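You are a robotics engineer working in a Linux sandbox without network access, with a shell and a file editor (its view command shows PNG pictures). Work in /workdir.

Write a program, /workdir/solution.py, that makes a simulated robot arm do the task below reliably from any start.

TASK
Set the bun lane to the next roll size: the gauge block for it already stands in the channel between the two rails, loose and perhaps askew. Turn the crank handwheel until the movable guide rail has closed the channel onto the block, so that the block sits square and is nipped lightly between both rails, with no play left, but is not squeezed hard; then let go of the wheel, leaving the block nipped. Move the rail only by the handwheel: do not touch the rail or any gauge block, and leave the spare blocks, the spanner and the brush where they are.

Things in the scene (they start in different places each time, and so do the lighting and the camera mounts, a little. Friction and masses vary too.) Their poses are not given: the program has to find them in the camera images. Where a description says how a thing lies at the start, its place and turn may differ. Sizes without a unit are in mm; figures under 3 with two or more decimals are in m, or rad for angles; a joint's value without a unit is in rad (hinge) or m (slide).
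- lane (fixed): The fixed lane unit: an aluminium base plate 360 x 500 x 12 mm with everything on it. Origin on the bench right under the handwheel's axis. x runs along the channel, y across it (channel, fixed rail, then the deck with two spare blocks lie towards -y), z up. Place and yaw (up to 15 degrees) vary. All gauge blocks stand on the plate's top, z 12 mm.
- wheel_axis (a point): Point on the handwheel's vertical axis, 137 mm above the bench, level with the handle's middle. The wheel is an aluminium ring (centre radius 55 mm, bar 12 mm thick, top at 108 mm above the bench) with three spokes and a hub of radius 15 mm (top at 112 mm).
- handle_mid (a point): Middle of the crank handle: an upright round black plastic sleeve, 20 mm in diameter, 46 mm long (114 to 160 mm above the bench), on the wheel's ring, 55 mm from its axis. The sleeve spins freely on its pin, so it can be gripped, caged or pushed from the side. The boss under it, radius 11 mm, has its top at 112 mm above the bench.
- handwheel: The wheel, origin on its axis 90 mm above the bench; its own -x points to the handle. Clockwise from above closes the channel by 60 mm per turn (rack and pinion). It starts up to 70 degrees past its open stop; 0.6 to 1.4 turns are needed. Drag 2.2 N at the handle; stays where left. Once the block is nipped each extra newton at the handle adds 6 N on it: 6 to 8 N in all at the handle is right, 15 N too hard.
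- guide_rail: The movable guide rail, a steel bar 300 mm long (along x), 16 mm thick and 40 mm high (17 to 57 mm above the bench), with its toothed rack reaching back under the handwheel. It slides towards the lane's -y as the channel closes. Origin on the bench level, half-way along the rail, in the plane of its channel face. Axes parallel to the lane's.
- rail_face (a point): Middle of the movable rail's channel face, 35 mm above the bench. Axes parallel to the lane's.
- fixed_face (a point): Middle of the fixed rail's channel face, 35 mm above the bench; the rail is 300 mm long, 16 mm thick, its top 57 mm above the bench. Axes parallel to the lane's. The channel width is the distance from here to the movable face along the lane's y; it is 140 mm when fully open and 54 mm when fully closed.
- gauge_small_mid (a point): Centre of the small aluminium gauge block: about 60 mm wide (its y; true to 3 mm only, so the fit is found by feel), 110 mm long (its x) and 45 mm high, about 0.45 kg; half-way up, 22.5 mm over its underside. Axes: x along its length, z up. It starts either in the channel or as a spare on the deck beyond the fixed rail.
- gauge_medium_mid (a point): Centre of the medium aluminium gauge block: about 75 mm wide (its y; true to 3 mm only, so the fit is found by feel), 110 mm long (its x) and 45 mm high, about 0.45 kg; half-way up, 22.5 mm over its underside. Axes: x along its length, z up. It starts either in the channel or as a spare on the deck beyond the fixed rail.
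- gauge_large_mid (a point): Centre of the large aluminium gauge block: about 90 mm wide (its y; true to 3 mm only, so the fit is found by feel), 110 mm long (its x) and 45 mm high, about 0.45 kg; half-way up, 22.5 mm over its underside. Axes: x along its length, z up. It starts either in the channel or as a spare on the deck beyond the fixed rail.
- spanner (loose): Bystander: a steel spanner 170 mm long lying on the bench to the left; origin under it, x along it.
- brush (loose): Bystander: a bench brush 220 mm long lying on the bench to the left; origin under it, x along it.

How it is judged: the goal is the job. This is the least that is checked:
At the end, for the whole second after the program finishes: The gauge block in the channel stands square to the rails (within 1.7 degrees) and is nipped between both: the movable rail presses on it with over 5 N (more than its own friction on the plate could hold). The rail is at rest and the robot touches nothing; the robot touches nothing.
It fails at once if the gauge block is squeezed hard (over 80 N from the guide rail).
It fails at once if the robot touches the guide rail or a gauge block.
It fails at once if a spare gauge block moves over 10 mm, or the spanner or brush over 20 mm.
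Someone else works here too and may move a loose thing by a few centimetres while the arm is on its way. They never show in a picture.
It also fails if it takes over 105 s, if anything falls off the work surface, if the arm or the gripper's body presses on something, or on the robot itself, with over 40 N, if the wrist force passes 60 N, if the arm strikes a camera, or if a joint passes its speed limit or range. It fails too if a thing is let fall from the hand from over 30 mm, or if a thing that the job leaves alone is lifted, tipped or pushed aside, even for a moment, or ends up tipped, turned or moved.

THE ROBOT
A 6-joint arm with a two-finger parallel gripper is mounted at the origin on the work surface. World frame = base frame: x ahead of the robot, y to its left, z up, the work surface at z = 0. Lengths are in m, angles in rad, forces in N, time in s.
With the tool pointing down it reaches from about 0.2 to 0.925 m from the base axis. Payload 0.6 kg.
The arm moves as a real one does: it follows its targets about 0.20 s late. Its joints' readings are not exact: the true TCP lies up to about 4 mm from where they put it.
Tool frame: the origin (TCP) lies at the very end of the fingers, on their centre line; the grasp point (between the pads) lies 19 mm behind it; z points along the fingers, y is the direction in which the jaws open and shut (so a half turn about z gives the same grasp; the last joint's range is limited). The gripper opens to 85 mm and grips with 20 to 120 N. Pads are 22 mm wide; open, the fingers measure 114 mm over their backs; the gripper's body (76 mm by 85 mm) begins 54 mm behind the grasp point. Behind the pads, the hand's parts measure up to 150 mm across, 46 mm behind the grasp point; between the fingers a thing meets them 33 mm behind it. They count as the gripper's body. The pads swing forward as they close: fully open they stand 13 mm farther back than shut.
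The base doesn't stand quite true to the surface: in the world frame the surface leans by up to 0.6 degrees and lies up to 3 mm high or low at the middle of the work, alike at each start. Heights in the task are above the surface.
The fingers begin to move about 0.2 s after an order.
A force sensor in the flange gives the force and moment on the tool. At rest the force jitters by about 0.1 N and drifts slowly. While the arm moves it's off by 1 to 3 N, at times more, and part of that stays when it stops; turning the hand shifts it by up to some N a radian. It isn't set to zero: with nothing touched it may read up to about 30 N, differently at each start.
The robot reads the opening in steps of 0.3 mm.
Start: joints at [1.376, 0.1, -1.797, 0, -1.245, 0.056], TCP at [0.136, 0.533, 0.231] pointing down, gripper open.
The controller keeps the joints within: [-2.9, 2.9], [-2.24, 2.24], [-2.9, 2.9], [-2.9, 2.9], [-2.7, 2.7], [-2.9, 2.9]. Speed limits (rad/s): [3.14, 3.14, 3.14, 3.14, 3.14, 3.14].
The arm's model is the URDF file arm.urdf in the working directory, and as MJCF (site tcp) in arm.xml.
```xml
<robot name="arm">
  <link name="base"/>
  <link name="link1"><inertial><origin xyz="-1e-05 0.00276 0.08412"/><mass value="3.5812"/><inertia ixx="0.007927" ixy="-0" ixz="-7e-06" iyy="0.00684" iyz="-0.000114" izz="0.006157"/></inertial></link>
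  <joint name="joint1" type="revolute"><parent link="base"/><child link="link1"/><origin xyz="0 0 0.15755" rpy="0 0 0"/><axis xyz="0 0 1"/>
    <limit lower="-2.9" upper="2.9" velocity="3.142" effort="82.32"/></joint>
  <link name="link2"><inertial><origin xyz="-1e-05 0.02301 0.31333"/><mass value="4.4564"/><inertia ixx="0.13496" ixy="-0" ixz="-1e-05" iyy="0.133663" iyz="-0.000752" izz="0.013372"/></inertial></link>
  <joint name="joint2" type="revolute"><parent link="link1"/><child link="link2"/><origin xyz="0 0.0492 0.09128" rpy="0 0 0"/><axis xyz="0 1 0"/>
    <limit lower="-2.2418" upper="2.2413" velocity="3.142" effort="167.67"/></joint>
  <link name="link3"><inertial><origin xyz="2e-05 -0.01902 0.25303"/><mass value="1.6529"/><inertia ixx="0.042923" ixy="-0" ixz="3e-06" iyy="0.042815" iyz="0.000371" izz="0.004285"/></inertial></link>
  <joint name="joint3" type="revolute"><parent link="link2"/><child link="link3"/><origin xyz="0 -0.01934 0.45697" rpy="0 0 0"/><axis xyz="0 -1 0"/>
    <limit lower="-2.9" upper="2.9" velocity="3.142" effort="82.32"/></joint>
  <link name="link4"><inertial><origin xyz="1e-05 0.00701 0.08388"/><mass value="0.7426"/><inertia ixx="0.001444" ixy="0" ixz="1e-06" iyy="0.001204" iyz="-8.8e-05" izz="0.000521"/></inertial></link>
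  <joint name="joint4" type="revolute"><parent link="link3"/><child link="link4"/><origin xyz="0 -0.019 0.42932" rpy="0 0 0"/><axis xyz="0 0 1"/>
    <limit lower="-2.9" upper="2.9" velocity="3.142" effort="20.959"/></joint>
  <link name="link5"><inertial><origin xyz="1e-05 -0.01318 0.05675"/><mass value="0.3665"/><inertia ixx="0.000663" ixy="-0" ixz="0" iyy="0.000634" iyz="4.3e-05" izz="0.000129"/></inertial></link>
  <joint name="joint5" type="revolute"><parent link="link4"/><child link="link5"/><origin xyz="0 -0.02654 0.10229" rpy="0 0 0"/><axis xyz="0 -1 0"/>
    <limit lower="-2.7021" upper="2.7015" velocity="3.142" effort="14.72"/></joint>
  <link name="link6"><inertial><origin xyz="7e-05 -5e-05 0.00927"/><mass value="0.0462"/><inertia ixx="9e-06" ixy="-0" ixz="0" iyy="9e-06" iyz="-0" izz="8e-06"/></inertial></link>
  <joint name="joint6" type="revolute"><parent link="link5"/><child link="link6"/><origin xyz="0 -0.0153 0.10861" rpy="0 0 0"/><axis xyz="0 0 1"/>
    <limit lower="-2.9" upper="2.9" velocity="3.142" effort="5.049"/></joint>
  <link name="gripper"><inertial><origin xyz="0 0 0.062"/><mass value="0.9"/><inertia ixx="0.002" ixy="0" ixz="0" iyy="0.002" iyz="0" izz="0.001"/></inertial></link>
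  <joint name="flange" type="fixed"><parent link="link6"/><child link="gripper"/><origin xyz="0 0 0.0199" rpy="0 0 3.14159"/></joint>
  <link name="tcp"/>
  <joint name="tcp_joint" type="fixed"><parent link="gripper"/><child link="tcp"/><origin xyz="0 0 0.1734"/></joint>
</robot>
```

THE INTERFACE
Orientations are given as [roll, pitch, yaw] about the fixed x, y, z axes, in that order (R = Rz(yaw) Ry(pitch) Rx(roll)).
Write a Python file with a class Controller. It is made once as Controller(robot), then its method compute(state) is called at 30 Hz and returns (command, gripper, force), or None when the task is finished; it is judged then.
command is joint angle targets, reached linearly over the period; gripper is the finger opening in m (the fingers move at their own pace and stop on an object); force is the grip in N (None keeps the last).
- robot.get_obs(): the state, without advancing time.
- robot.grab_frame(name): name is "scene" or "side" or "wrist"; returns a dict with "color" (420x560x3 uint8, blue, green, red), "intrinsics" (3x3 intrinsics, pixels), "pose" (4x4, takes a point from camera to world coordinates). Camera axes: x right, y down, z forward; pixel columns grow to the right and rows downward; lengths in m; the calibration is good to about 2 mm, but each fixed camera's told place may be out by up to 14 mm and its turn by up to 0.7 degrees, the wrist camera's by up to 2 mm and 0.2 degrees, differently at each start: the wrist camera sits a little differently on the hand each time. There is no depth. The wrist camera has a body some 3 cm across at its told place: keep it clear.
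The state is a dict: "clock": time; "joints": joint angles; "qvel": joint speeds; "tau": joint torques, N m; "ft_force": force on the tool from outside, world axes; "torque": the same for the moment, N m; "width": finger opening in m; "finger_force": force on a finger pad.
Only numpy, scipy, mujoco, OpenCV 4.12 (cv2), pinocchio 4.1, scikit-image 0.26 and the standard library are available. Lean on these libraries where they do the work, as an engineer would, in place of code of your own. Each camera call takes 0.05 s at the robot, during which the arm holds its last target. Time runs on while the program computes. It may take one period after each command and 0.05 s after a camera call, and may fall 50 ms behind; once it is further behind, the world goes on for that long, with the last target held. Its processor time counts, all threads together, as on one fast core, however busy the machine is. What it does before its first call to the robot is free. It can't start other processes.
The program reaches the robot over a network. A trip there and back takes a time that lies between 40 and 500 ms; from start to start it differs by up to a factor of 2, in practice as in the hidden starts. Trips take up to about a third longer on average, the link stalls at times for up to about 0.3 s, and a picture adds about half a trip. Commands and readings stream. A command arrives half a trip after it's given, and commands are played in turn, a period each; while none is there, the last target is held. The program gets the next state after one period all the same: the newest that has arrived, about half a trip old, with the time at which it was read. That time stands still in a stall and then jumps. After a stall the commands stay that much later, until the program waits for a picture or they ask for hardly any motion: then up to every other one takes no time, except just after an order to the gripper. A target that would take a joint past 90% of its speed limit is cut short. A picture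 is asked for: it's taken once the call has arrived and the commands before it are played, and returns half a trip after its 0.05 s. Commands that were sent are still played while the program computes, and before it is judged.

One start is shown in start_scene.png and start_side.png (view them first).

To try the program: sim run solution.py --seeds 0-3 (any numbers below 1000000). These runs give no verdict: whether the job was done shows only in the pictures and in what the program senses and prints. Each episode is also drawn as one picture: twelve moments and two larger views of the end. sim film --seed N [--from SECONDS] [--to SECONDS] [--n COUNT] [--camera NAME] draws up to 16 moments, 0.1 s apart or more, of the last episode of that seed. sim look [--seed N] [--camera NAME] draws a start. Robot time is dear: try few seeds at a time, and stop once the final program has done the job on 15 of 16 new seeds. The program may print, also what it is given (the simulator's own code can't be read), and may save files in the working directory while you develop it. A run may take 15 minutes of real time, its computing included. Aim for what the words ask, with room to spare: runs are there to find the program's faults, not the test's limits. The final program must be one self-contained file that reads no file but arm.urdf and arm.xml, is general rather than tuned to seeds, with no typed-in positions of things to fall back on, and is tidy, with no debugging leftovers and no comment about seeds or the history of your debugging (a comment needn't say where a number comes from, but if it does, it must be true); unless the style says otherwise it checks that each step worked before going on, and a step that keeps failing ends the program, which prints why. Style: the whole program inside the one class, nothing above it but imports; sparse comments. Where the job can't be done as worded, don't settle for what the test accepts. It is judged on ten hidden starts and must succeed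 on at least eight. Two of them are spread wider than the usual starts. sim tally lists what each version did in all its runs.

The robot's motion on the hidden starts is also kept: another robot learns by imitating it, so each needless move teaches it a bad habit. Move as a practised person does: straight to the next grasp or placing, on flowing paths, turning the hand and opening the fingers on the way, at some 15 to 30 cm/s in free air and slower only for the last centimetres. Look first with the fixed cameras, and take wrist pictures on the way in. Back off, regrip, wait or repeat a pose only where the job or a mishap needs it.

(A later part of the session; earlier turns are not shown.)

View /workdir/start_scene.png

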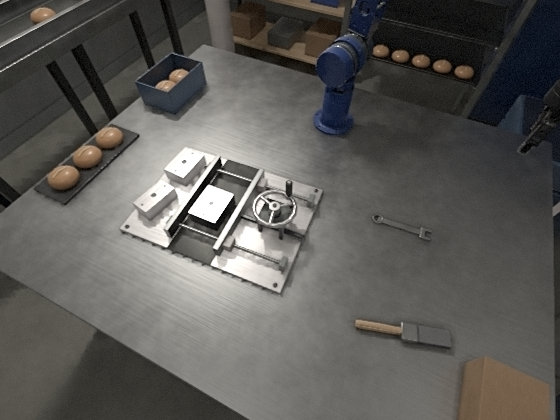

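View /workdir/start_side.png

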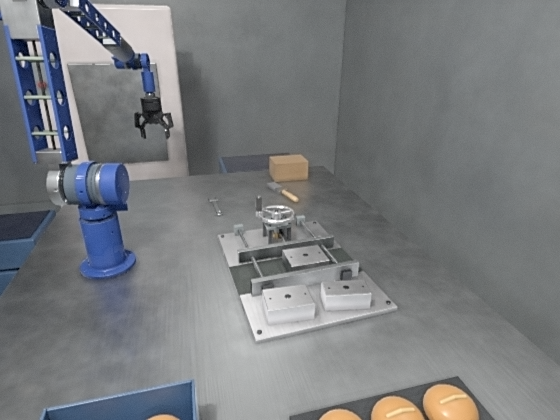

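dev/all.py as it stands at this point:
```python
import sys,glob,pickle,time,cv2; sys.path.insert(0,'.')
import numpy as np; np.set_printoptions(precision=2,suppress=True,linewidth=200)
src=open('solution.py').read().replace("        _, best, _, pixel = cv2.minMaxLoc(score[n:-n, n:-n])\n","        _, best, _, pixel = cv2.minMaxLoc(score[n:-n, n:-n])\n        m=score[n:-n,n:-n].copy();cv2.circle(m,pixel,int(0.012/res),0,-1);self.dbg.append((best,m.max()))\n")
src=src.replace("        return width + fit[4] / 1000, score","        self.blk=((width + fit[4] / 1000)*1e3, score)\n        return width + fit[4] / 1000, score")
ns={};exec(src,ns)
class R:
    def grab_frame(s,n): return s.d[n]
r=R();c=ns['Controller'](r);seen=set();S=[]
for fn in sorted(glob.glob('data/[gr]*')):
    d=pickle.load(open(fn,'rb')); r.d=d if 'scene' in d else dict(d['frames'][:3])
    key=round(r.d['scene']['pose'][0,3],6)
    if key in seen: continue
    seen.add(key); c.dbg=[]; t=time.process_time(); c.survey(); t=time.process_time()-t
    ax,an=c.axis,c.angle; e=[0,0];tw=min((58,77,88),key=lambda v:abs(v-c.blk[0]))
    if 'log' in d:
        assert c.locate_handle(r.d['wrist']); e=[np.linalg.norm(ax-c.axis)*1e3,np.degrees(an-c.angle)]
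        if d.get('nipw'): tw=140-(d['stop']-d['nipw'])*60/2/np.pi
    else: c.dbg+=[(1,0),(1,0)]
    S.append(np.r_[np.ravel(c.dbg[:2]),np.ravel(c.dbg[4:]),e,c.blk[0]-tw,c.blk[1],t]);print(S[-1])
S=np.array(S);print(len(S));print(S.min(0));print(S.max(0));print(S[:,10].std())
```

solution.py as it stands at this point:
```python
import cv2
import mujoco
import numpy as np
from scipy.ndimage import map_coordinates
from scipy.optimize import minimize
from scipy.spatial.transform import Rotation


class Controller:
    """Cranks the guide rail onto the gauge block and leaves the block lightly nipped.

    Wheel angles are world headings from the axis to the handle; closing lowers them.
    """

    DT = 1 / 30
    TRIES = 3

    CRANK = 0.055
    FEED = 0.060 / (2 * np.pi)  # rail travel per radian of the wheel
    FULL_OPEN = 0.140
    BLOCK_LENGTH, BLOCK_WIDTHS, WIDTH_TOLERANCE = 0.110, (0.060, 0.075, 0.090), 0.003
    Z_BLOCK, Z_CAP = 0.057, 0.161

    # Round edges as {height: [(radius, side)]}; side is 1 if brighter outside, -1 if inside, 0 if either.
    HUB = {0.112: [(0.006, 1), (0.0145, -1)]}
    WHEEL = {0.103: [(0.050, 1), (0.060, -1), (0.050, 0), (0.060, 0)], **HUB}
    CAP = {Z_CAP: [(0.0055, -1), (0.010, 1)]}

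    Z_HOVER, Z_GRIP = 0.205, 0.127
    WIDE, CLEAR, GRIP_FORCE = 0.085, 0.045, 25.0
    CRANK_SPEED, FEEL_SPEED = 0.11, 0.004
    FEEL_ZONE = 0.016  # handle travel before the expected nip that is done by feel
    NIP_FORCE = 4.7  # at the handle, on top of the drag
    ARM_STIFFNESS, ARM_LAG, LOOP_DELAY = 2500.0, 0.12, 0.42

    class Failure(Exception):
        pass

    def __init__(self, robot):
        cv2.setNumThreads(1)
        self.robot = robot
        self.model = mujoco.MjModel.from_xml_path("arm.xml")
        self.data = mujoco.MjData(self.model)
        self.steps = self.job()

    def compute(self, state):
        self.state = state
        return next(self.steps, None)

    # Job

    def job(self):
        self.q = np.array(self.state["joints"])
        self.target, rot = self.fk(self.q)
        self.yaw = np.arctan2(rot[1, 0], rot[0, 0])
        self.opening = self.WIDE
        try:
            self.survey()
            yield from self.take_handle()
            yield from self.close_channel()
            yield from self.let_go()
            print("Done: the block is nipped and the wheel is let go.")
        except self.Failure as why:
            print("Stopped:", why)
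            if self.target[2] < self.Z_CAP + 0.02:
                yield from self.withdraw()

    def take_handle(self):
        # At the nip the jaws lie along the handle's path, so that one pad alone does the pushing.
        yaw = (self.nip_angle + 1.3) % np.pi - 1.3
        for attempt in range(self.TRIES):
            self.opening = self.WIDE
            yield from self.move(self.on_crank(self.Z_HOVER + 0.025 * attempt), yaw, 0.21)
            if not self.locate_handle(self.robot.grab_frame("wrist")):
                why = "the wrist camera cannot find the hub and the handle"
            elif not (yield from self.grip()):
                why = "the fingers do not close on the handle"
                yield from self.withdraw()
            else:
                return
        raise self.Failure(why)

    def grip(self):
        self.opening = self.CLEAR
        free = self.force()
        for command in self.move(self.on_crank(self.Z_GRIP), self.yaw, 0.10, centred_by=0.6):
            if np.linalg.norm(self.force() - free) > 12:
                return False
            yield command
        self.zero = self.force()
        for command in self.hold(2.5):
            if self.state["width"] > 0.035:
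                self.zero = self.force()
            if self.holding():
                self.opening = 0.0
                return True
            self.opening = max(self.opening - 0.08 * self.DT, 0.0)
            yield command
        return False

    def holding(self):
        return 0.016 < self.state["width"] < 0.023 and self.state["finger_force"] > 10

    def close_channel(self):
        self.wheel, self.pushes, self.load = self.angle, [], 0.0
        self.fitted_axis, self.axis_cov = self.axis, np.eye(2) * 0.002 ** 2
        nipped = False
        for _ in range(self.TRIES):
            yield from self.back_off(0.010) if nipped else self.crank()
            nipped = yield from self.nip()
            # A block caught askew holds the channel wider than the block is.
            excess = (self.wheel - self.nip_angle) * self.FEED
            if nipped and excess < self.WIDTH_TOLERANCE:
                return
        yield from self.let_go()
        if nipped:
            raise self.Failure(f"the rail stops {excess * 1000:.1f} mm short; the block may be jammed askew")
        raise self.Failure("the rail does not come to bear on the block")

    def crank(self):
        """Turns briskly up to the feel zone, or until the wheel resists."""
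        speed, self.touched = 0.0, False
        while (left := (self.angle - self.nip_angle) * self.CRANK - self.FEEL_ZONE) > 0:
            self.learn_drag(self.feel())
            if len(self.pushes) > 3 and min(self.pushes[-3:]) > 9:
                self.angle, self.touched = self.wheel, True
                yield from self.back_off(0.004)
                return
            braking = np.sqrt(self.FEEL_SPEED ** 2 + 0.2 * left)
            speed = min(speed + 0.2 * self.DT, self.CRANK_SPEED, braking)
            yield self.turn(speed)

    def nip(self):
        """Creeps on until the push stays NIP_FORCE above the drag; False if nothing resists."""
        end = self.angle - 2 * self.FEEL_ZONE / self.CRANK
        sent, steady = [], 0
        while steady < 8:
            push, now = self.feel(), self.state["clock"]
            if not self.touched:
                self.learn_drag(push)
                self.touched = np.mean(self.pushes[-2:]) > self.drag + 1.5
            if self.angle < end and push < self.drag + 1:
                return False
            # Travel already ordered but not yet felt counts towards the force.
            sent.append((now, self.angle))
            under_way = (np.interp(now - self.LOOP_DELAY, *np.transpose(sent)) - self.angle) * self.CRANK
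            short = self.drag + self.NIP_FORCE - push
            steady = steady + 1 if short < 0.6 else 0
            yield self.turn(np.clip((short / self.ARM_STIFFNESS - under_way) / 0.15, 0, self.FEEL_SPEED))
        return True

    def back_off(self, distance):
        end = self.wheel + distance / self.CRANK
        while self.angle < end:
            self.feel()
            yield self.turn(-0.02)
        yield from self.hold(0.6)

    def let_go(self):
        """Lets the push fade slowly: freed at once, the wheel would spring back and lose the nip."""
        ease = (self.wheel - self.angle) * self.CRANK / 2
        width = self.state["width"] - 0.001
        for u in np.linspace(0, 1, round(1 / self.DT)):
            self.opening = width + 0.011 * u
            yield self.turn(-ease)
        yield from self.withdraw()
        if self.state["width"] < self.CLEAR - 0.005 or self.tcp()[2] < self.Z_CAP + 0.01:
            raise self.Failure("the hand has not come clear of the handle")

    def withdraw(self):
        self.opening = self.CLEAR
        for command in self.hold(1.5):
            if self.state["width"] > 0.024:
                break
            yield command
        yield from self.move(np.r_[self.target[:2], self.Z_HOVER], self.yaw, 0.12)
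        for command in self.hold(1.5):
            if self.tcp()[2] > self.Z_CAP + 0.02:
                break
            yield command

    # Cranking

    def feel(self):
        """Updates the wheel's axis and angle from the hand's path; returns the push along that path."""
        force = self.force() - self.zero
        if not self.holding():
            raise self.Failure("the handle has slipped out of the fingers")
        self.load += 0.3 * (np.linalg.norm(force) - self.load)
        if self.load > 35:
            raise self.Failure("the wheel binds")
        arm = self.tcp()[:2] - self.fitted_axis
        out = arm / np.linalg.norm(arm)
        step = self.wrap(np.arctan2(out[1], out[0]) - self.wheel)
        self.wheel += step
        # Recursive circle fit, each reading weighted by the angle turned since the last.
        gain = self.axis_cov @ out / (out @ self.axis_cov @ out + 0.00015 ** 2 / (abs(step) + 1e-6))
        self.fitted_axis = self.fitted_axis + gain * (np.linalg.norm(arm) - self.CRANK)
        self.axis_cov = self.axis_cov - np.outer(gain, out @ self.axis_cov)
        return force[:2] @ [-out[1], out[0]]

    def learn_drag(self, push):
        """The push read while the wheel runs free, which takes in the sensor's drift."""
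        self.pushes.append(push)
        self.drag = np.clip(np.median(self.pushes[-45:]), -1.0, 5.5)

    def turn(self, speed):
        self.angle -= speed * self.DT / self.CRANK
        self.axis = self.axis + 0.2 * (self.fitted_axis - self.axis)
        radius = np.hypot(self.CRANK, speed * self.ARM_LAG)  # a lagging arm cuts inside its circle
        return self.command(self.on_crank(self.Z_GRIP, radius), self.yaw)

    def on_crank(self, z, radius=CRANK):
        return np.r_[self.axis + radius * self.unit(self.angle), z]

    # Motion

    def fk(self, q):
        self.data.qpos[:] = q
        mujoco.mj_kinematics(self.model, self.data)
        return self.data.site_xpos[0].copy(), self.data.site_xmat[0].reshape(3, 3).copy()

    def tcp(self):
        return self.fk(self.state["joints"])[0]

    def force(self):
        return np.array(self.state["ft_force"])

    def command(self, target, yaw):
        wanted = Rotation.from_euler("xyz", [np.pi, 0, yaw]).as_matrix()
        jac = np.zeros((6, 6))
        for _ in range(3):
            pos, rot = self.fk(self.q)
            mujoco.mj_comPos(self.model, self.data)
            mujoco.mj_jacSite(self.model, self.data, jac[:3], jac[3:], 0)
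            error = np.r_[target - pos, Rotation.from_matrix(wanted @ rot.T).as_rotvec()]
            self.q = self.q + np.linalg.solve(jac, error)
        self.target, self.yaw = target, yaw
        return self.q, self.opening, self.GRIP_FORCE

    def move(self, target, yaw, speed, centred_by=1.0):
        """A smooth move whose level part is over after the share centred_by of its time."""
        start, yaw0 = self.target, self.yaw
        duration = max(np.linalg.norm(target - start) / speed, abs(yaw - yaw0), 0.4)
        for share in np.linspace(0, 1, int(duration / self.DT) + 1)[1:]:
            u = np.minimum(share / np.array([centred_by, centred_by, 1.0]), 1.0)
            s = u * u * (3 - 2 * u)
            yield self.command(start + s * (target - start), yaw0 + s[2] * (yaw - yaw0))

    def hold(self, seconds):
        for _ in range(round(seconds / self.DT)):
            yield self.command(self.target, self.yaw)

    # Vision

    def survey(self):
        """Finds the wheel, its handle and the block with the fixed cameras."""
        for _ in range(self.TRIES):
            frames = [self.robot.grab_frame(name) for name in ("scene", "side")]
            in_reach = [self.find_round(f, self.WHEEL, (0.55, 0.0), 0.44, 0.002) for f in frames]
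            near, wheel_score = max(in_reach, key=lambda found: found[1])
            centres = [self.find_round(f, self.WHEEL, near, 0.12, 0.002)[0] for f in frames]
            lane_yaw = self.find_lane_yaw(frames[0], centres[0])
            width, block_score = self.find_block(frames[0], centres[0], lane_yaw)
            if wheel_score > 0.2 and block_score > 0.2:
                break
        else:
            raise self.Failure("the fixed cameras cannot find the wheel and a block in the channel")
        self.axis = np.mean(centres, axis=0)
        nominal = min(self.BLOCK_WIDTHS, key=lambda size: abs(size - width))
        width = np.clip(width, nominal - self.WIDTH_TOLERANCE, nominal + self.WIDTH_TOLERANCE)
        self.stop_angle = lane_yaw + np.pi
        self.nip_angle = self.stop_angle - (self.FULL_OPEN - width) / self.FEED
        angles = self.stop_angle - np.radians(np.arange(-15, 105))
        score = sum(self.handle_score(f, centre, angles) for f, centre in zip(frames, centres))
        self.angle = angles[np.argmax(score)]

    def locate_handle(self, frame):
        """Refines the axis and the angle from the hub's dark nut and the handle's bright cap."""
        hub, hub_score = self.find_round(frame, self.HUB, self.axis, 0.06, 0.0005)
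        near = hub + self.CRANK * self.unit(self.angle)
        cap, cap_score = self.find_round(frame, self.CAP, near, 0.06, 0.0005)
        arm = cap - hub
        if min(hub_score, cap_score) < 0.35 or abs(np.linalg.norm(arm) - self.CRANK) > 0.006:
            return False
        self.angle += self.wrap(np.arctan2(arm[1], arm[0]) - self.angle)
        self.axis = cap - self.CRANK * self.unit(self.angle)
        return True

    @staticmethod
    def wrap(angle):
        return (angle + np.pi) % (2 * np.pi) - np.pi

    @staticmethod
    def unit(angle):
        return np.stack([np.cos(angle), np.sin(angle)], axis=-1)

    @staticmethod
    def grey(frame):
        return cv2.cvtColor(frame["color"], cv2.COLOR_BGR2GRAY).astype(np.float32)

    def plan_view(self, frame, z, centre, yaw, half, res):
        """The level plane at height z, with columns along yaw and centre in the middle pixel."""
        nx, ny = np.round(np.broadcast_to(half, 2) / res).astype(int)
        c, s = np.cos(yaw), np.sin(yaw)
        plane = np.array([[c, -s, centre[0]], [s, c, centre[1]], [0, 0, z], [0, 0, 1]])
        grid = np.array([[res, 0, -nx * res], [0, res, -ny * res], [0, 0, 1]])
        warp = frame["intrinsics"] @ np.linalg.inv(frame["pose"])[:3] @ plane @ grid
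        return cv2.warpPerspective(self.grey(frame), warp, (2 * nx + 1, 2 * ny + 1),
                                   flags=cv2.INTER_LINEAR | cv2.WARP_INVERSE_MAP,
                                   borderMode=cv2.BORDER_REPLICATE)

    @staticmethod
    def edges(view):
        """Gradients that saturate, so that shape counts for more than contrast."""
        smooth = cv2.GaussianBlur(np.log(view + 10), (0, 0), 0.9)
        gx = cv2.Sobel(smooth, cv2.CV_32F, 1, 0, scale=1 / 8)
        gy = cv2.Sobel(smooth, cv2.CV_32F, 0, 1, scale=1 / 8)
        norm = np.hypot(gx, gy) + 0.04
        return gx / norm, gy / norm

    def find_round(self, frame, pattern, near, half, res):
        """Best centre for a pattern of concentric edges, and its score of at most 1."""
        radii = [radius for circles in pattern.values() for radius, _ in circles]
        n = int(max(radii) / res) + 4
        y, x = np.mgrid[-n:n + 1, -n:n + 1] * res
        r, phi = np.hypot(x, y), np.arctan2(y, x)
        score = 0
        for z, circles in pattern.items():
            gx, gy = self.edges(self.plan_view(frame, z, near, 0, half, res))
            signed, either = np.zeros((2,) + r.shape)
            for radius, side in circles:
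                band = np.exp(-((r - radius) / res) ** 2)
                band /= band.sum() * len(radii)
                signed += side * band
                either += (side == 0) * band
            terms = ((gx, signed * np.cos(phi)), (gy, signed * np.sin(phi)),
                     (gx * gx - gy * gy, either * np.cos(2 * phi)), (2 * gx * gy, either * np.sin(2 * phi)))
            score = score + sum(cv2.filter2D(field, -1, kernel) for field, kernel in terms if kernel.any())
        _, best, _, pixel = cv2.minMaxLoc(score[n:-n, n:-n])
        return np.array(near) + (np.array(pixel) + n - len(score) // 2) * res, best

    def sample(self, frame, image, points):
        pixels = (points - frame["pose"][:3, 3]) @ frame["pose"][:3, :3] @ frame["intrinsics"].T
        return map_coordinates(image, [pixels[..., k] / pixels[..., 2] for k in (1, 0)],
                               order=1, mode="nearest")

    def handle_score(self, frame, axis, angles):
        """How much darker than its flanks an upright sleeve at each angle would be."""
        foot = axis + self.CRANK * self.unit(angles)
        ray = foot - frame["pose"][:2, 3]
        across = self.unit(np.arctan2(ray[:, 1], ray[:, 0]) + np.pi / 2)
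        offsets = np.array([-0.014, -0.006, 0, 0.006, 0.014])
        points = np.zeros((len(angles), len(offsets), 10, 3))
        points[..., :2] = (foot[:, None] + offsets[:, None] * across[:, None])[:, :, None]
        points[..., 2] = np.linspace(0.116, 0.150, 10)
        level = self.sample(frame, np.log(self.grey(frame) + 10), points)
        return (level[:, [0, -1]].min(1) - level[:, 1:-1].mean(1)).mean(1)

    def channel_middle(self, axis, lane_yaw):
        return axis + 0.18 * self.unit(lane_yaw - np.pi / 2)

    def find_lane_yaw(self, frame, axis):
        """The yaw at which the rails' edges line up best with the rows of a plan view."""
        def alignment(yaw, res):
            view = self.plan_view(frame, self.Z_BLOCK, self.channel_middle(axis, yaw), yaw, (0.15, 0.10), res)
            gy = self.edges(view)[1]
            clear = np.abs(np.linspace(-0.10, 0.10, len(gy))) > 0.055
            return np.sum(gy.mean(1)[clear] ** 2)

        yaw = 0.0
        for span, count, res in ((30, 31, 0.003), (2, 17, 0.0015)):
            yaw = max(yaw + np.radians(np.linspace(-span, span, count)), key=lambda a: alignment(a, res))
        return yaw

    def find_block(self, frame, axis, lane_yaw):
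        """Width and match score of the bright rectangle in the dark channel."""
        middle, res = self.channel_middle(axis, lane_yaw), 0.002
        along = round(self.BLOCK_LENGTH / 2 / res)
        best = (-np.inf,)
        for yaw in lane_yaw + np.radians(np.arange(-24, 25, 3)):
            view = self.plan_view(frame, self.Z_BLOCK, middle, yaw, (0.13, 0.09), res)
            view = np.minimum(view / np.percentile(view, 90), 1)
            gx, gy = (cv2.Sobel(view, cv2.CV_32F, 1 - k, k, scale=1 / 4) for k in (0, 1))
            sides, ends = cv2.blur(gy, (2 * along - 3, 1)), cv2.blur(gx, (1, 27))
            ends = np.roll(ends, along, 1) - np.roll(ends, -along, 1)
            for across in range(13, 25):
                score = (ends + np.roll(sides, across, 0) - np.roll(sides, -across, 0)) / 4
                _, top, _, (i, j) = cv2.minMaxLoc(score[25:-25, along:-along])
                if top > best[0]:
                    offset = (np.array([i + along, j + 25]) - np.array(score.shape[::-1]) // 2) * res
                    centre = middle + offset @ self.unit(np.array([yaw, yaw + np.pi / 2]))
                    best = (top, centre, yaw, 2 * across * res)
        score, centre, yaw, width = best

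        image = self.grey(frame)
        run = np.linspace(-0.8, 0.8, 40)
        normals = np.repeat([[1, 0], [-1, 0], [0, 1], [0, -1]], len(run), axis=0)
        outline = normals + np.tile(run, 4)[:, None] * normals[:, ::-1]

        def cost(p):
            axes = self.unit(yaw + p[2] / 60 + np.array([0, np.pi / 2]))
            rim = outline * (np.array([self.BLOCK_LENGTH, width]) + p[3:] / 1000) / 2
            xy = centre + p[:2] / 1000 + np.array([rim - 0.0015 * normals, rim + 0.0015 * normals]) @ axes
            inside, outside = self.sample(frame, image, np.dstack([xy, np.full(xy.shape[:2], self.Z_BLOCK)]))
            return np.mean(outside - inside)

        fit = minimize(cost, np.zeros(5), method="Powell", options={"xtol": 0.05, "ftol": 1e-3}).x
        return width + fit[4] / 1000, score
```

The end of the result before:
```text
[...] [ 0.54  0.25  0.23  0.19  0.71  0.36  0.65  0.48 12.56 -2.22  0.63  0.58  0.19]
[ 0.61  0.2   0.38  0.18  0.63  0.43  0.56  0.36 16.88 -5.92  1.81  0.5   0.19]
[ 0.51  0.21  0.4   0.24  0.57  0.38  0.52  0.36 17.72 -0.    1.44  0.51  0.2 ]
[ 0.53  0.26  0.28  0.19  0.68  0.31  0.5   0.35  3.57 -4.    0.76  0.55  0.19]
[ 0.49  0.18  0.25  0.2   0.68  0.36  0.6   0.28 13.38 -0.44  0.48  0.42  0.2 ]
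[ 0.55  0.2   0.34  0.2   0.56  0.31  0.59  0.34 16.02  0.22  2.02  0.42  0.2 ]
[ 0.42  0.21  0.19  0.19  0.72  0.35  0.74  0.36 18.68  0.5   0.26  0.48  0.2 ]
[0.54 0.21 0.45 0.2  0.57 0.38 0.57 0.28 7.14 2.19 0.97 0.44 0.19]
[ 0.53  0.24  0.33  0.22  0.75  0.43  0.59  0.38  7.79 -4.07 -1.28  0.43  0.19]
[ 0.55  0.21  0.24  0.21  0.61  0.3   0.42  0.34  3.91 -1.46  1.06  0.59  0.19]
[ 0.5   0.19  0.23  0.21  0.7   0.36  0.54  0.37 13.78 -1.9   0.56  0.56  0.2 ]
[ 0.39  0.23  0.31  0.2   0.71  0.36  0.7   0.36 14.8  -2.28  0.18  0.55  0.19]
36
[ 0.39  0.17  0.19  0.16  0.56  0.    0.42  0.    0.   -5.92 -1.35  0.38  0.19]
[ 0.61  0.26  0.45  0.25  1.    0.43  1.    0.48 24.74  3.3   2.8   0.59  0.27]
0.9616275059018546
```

```bash
cd /workdir; python3 - <<'E'
s=open('solution.py').read()
def rep(a,b):
    global s
    assert s.count(a)==1,a
    s=s.replace(a,b)
rep('''    WHEEL = {0.103''','''    RING = {0.103: [(0.050, 1), (0.060, -1)]}
    WHEEL = {0.103''')
a=s.index("            frames = [self.robot");b=s.index("            if wheel_score")
s=s[:a]+'''            scene, side = self.robot.grab_frame("scene"), self.robot.grab_frame("side")
            axis, wheel_score = self.find_round(scene, self.WHEEL, (0.55, 0.0), 0.44, 0.002)
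            lane_yaw = self.find_lane_yaw(scene, axis)
            width, block_score = self.find_block(scene, axis, lane_yaw)
'''+s[b:]
rep("wheel_score > 0.2 and","wheel_score > 0.25 and")
rep("the fixed cameras cannot find","the scene camera cannot find")
rep("        self.axis = np.mean(centres, axis=0)\n","        side_axis = self.find_round(side, self.RING, axis, 0.11, 0.002)[0]\n        self.axis = (axis + side_axis) / 2\n")
rep("sum(self.handle_score(f, centre, angles) for f, centre in zip(frames, centres))","self.handle_score(scene, axis, angles) + self.handle_score(side, side_axis, angles)")
rep('self.robot.grab_frame("wrist")):','self.robot.grab_frame("wrist"), 0.035 * (attempt + 1)):')
rep("def locate_handle(self, frame):","def locate_handle(self, frame, cap_window):")
rep("self.CAP, near, 0.06, 0.0005","self.CAP, near, cap_window, 0.0005")
rep("cap_score) < 0.35","cap_score) < 0.3")
open('solution.py','w').write(s)
E
sed -i "s/r.d\['wrist'\])/r.d['wrist'],0.035)/; s/c.dbg\[4:\]/c.dbg[2:]/; s/;print(S\[-1\])//" dev/all.py; python3 dev/all.py; awk 'length>115' solution.py
sim run dev/logged.py --seeds 113-113 | grep -v -e drawn -e printed -e pkl
```

```text
36
[ 0.39  0.17  0.16  0.09  0.56  0.    0.42  0.    0.   -5.92 -1.35  0.38  0.12]
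[ 0.61  0.26  0.62  0.25  1.    0.43  1.    0.4  24.74  4.76  2.8   0.59  0.17]
0.9616275059018546
seed 113: ran (18.67 s, 0.07 s of it while the program computed)
  peaks (forces smoothed over 0.04 s; joint_speed as a share of its limit): {'wrist_N': 12.06, 'joint_speed': 0.22}
    scores [0.39, 0.51, 0.72, 0.71] w 77.3 past 2.1 mm drag 2.7 push 7.0 lead 2.6 yaw -13 felt width 76.90 True
    Done: the block is nipped and the wheel is let go.
1 run
```

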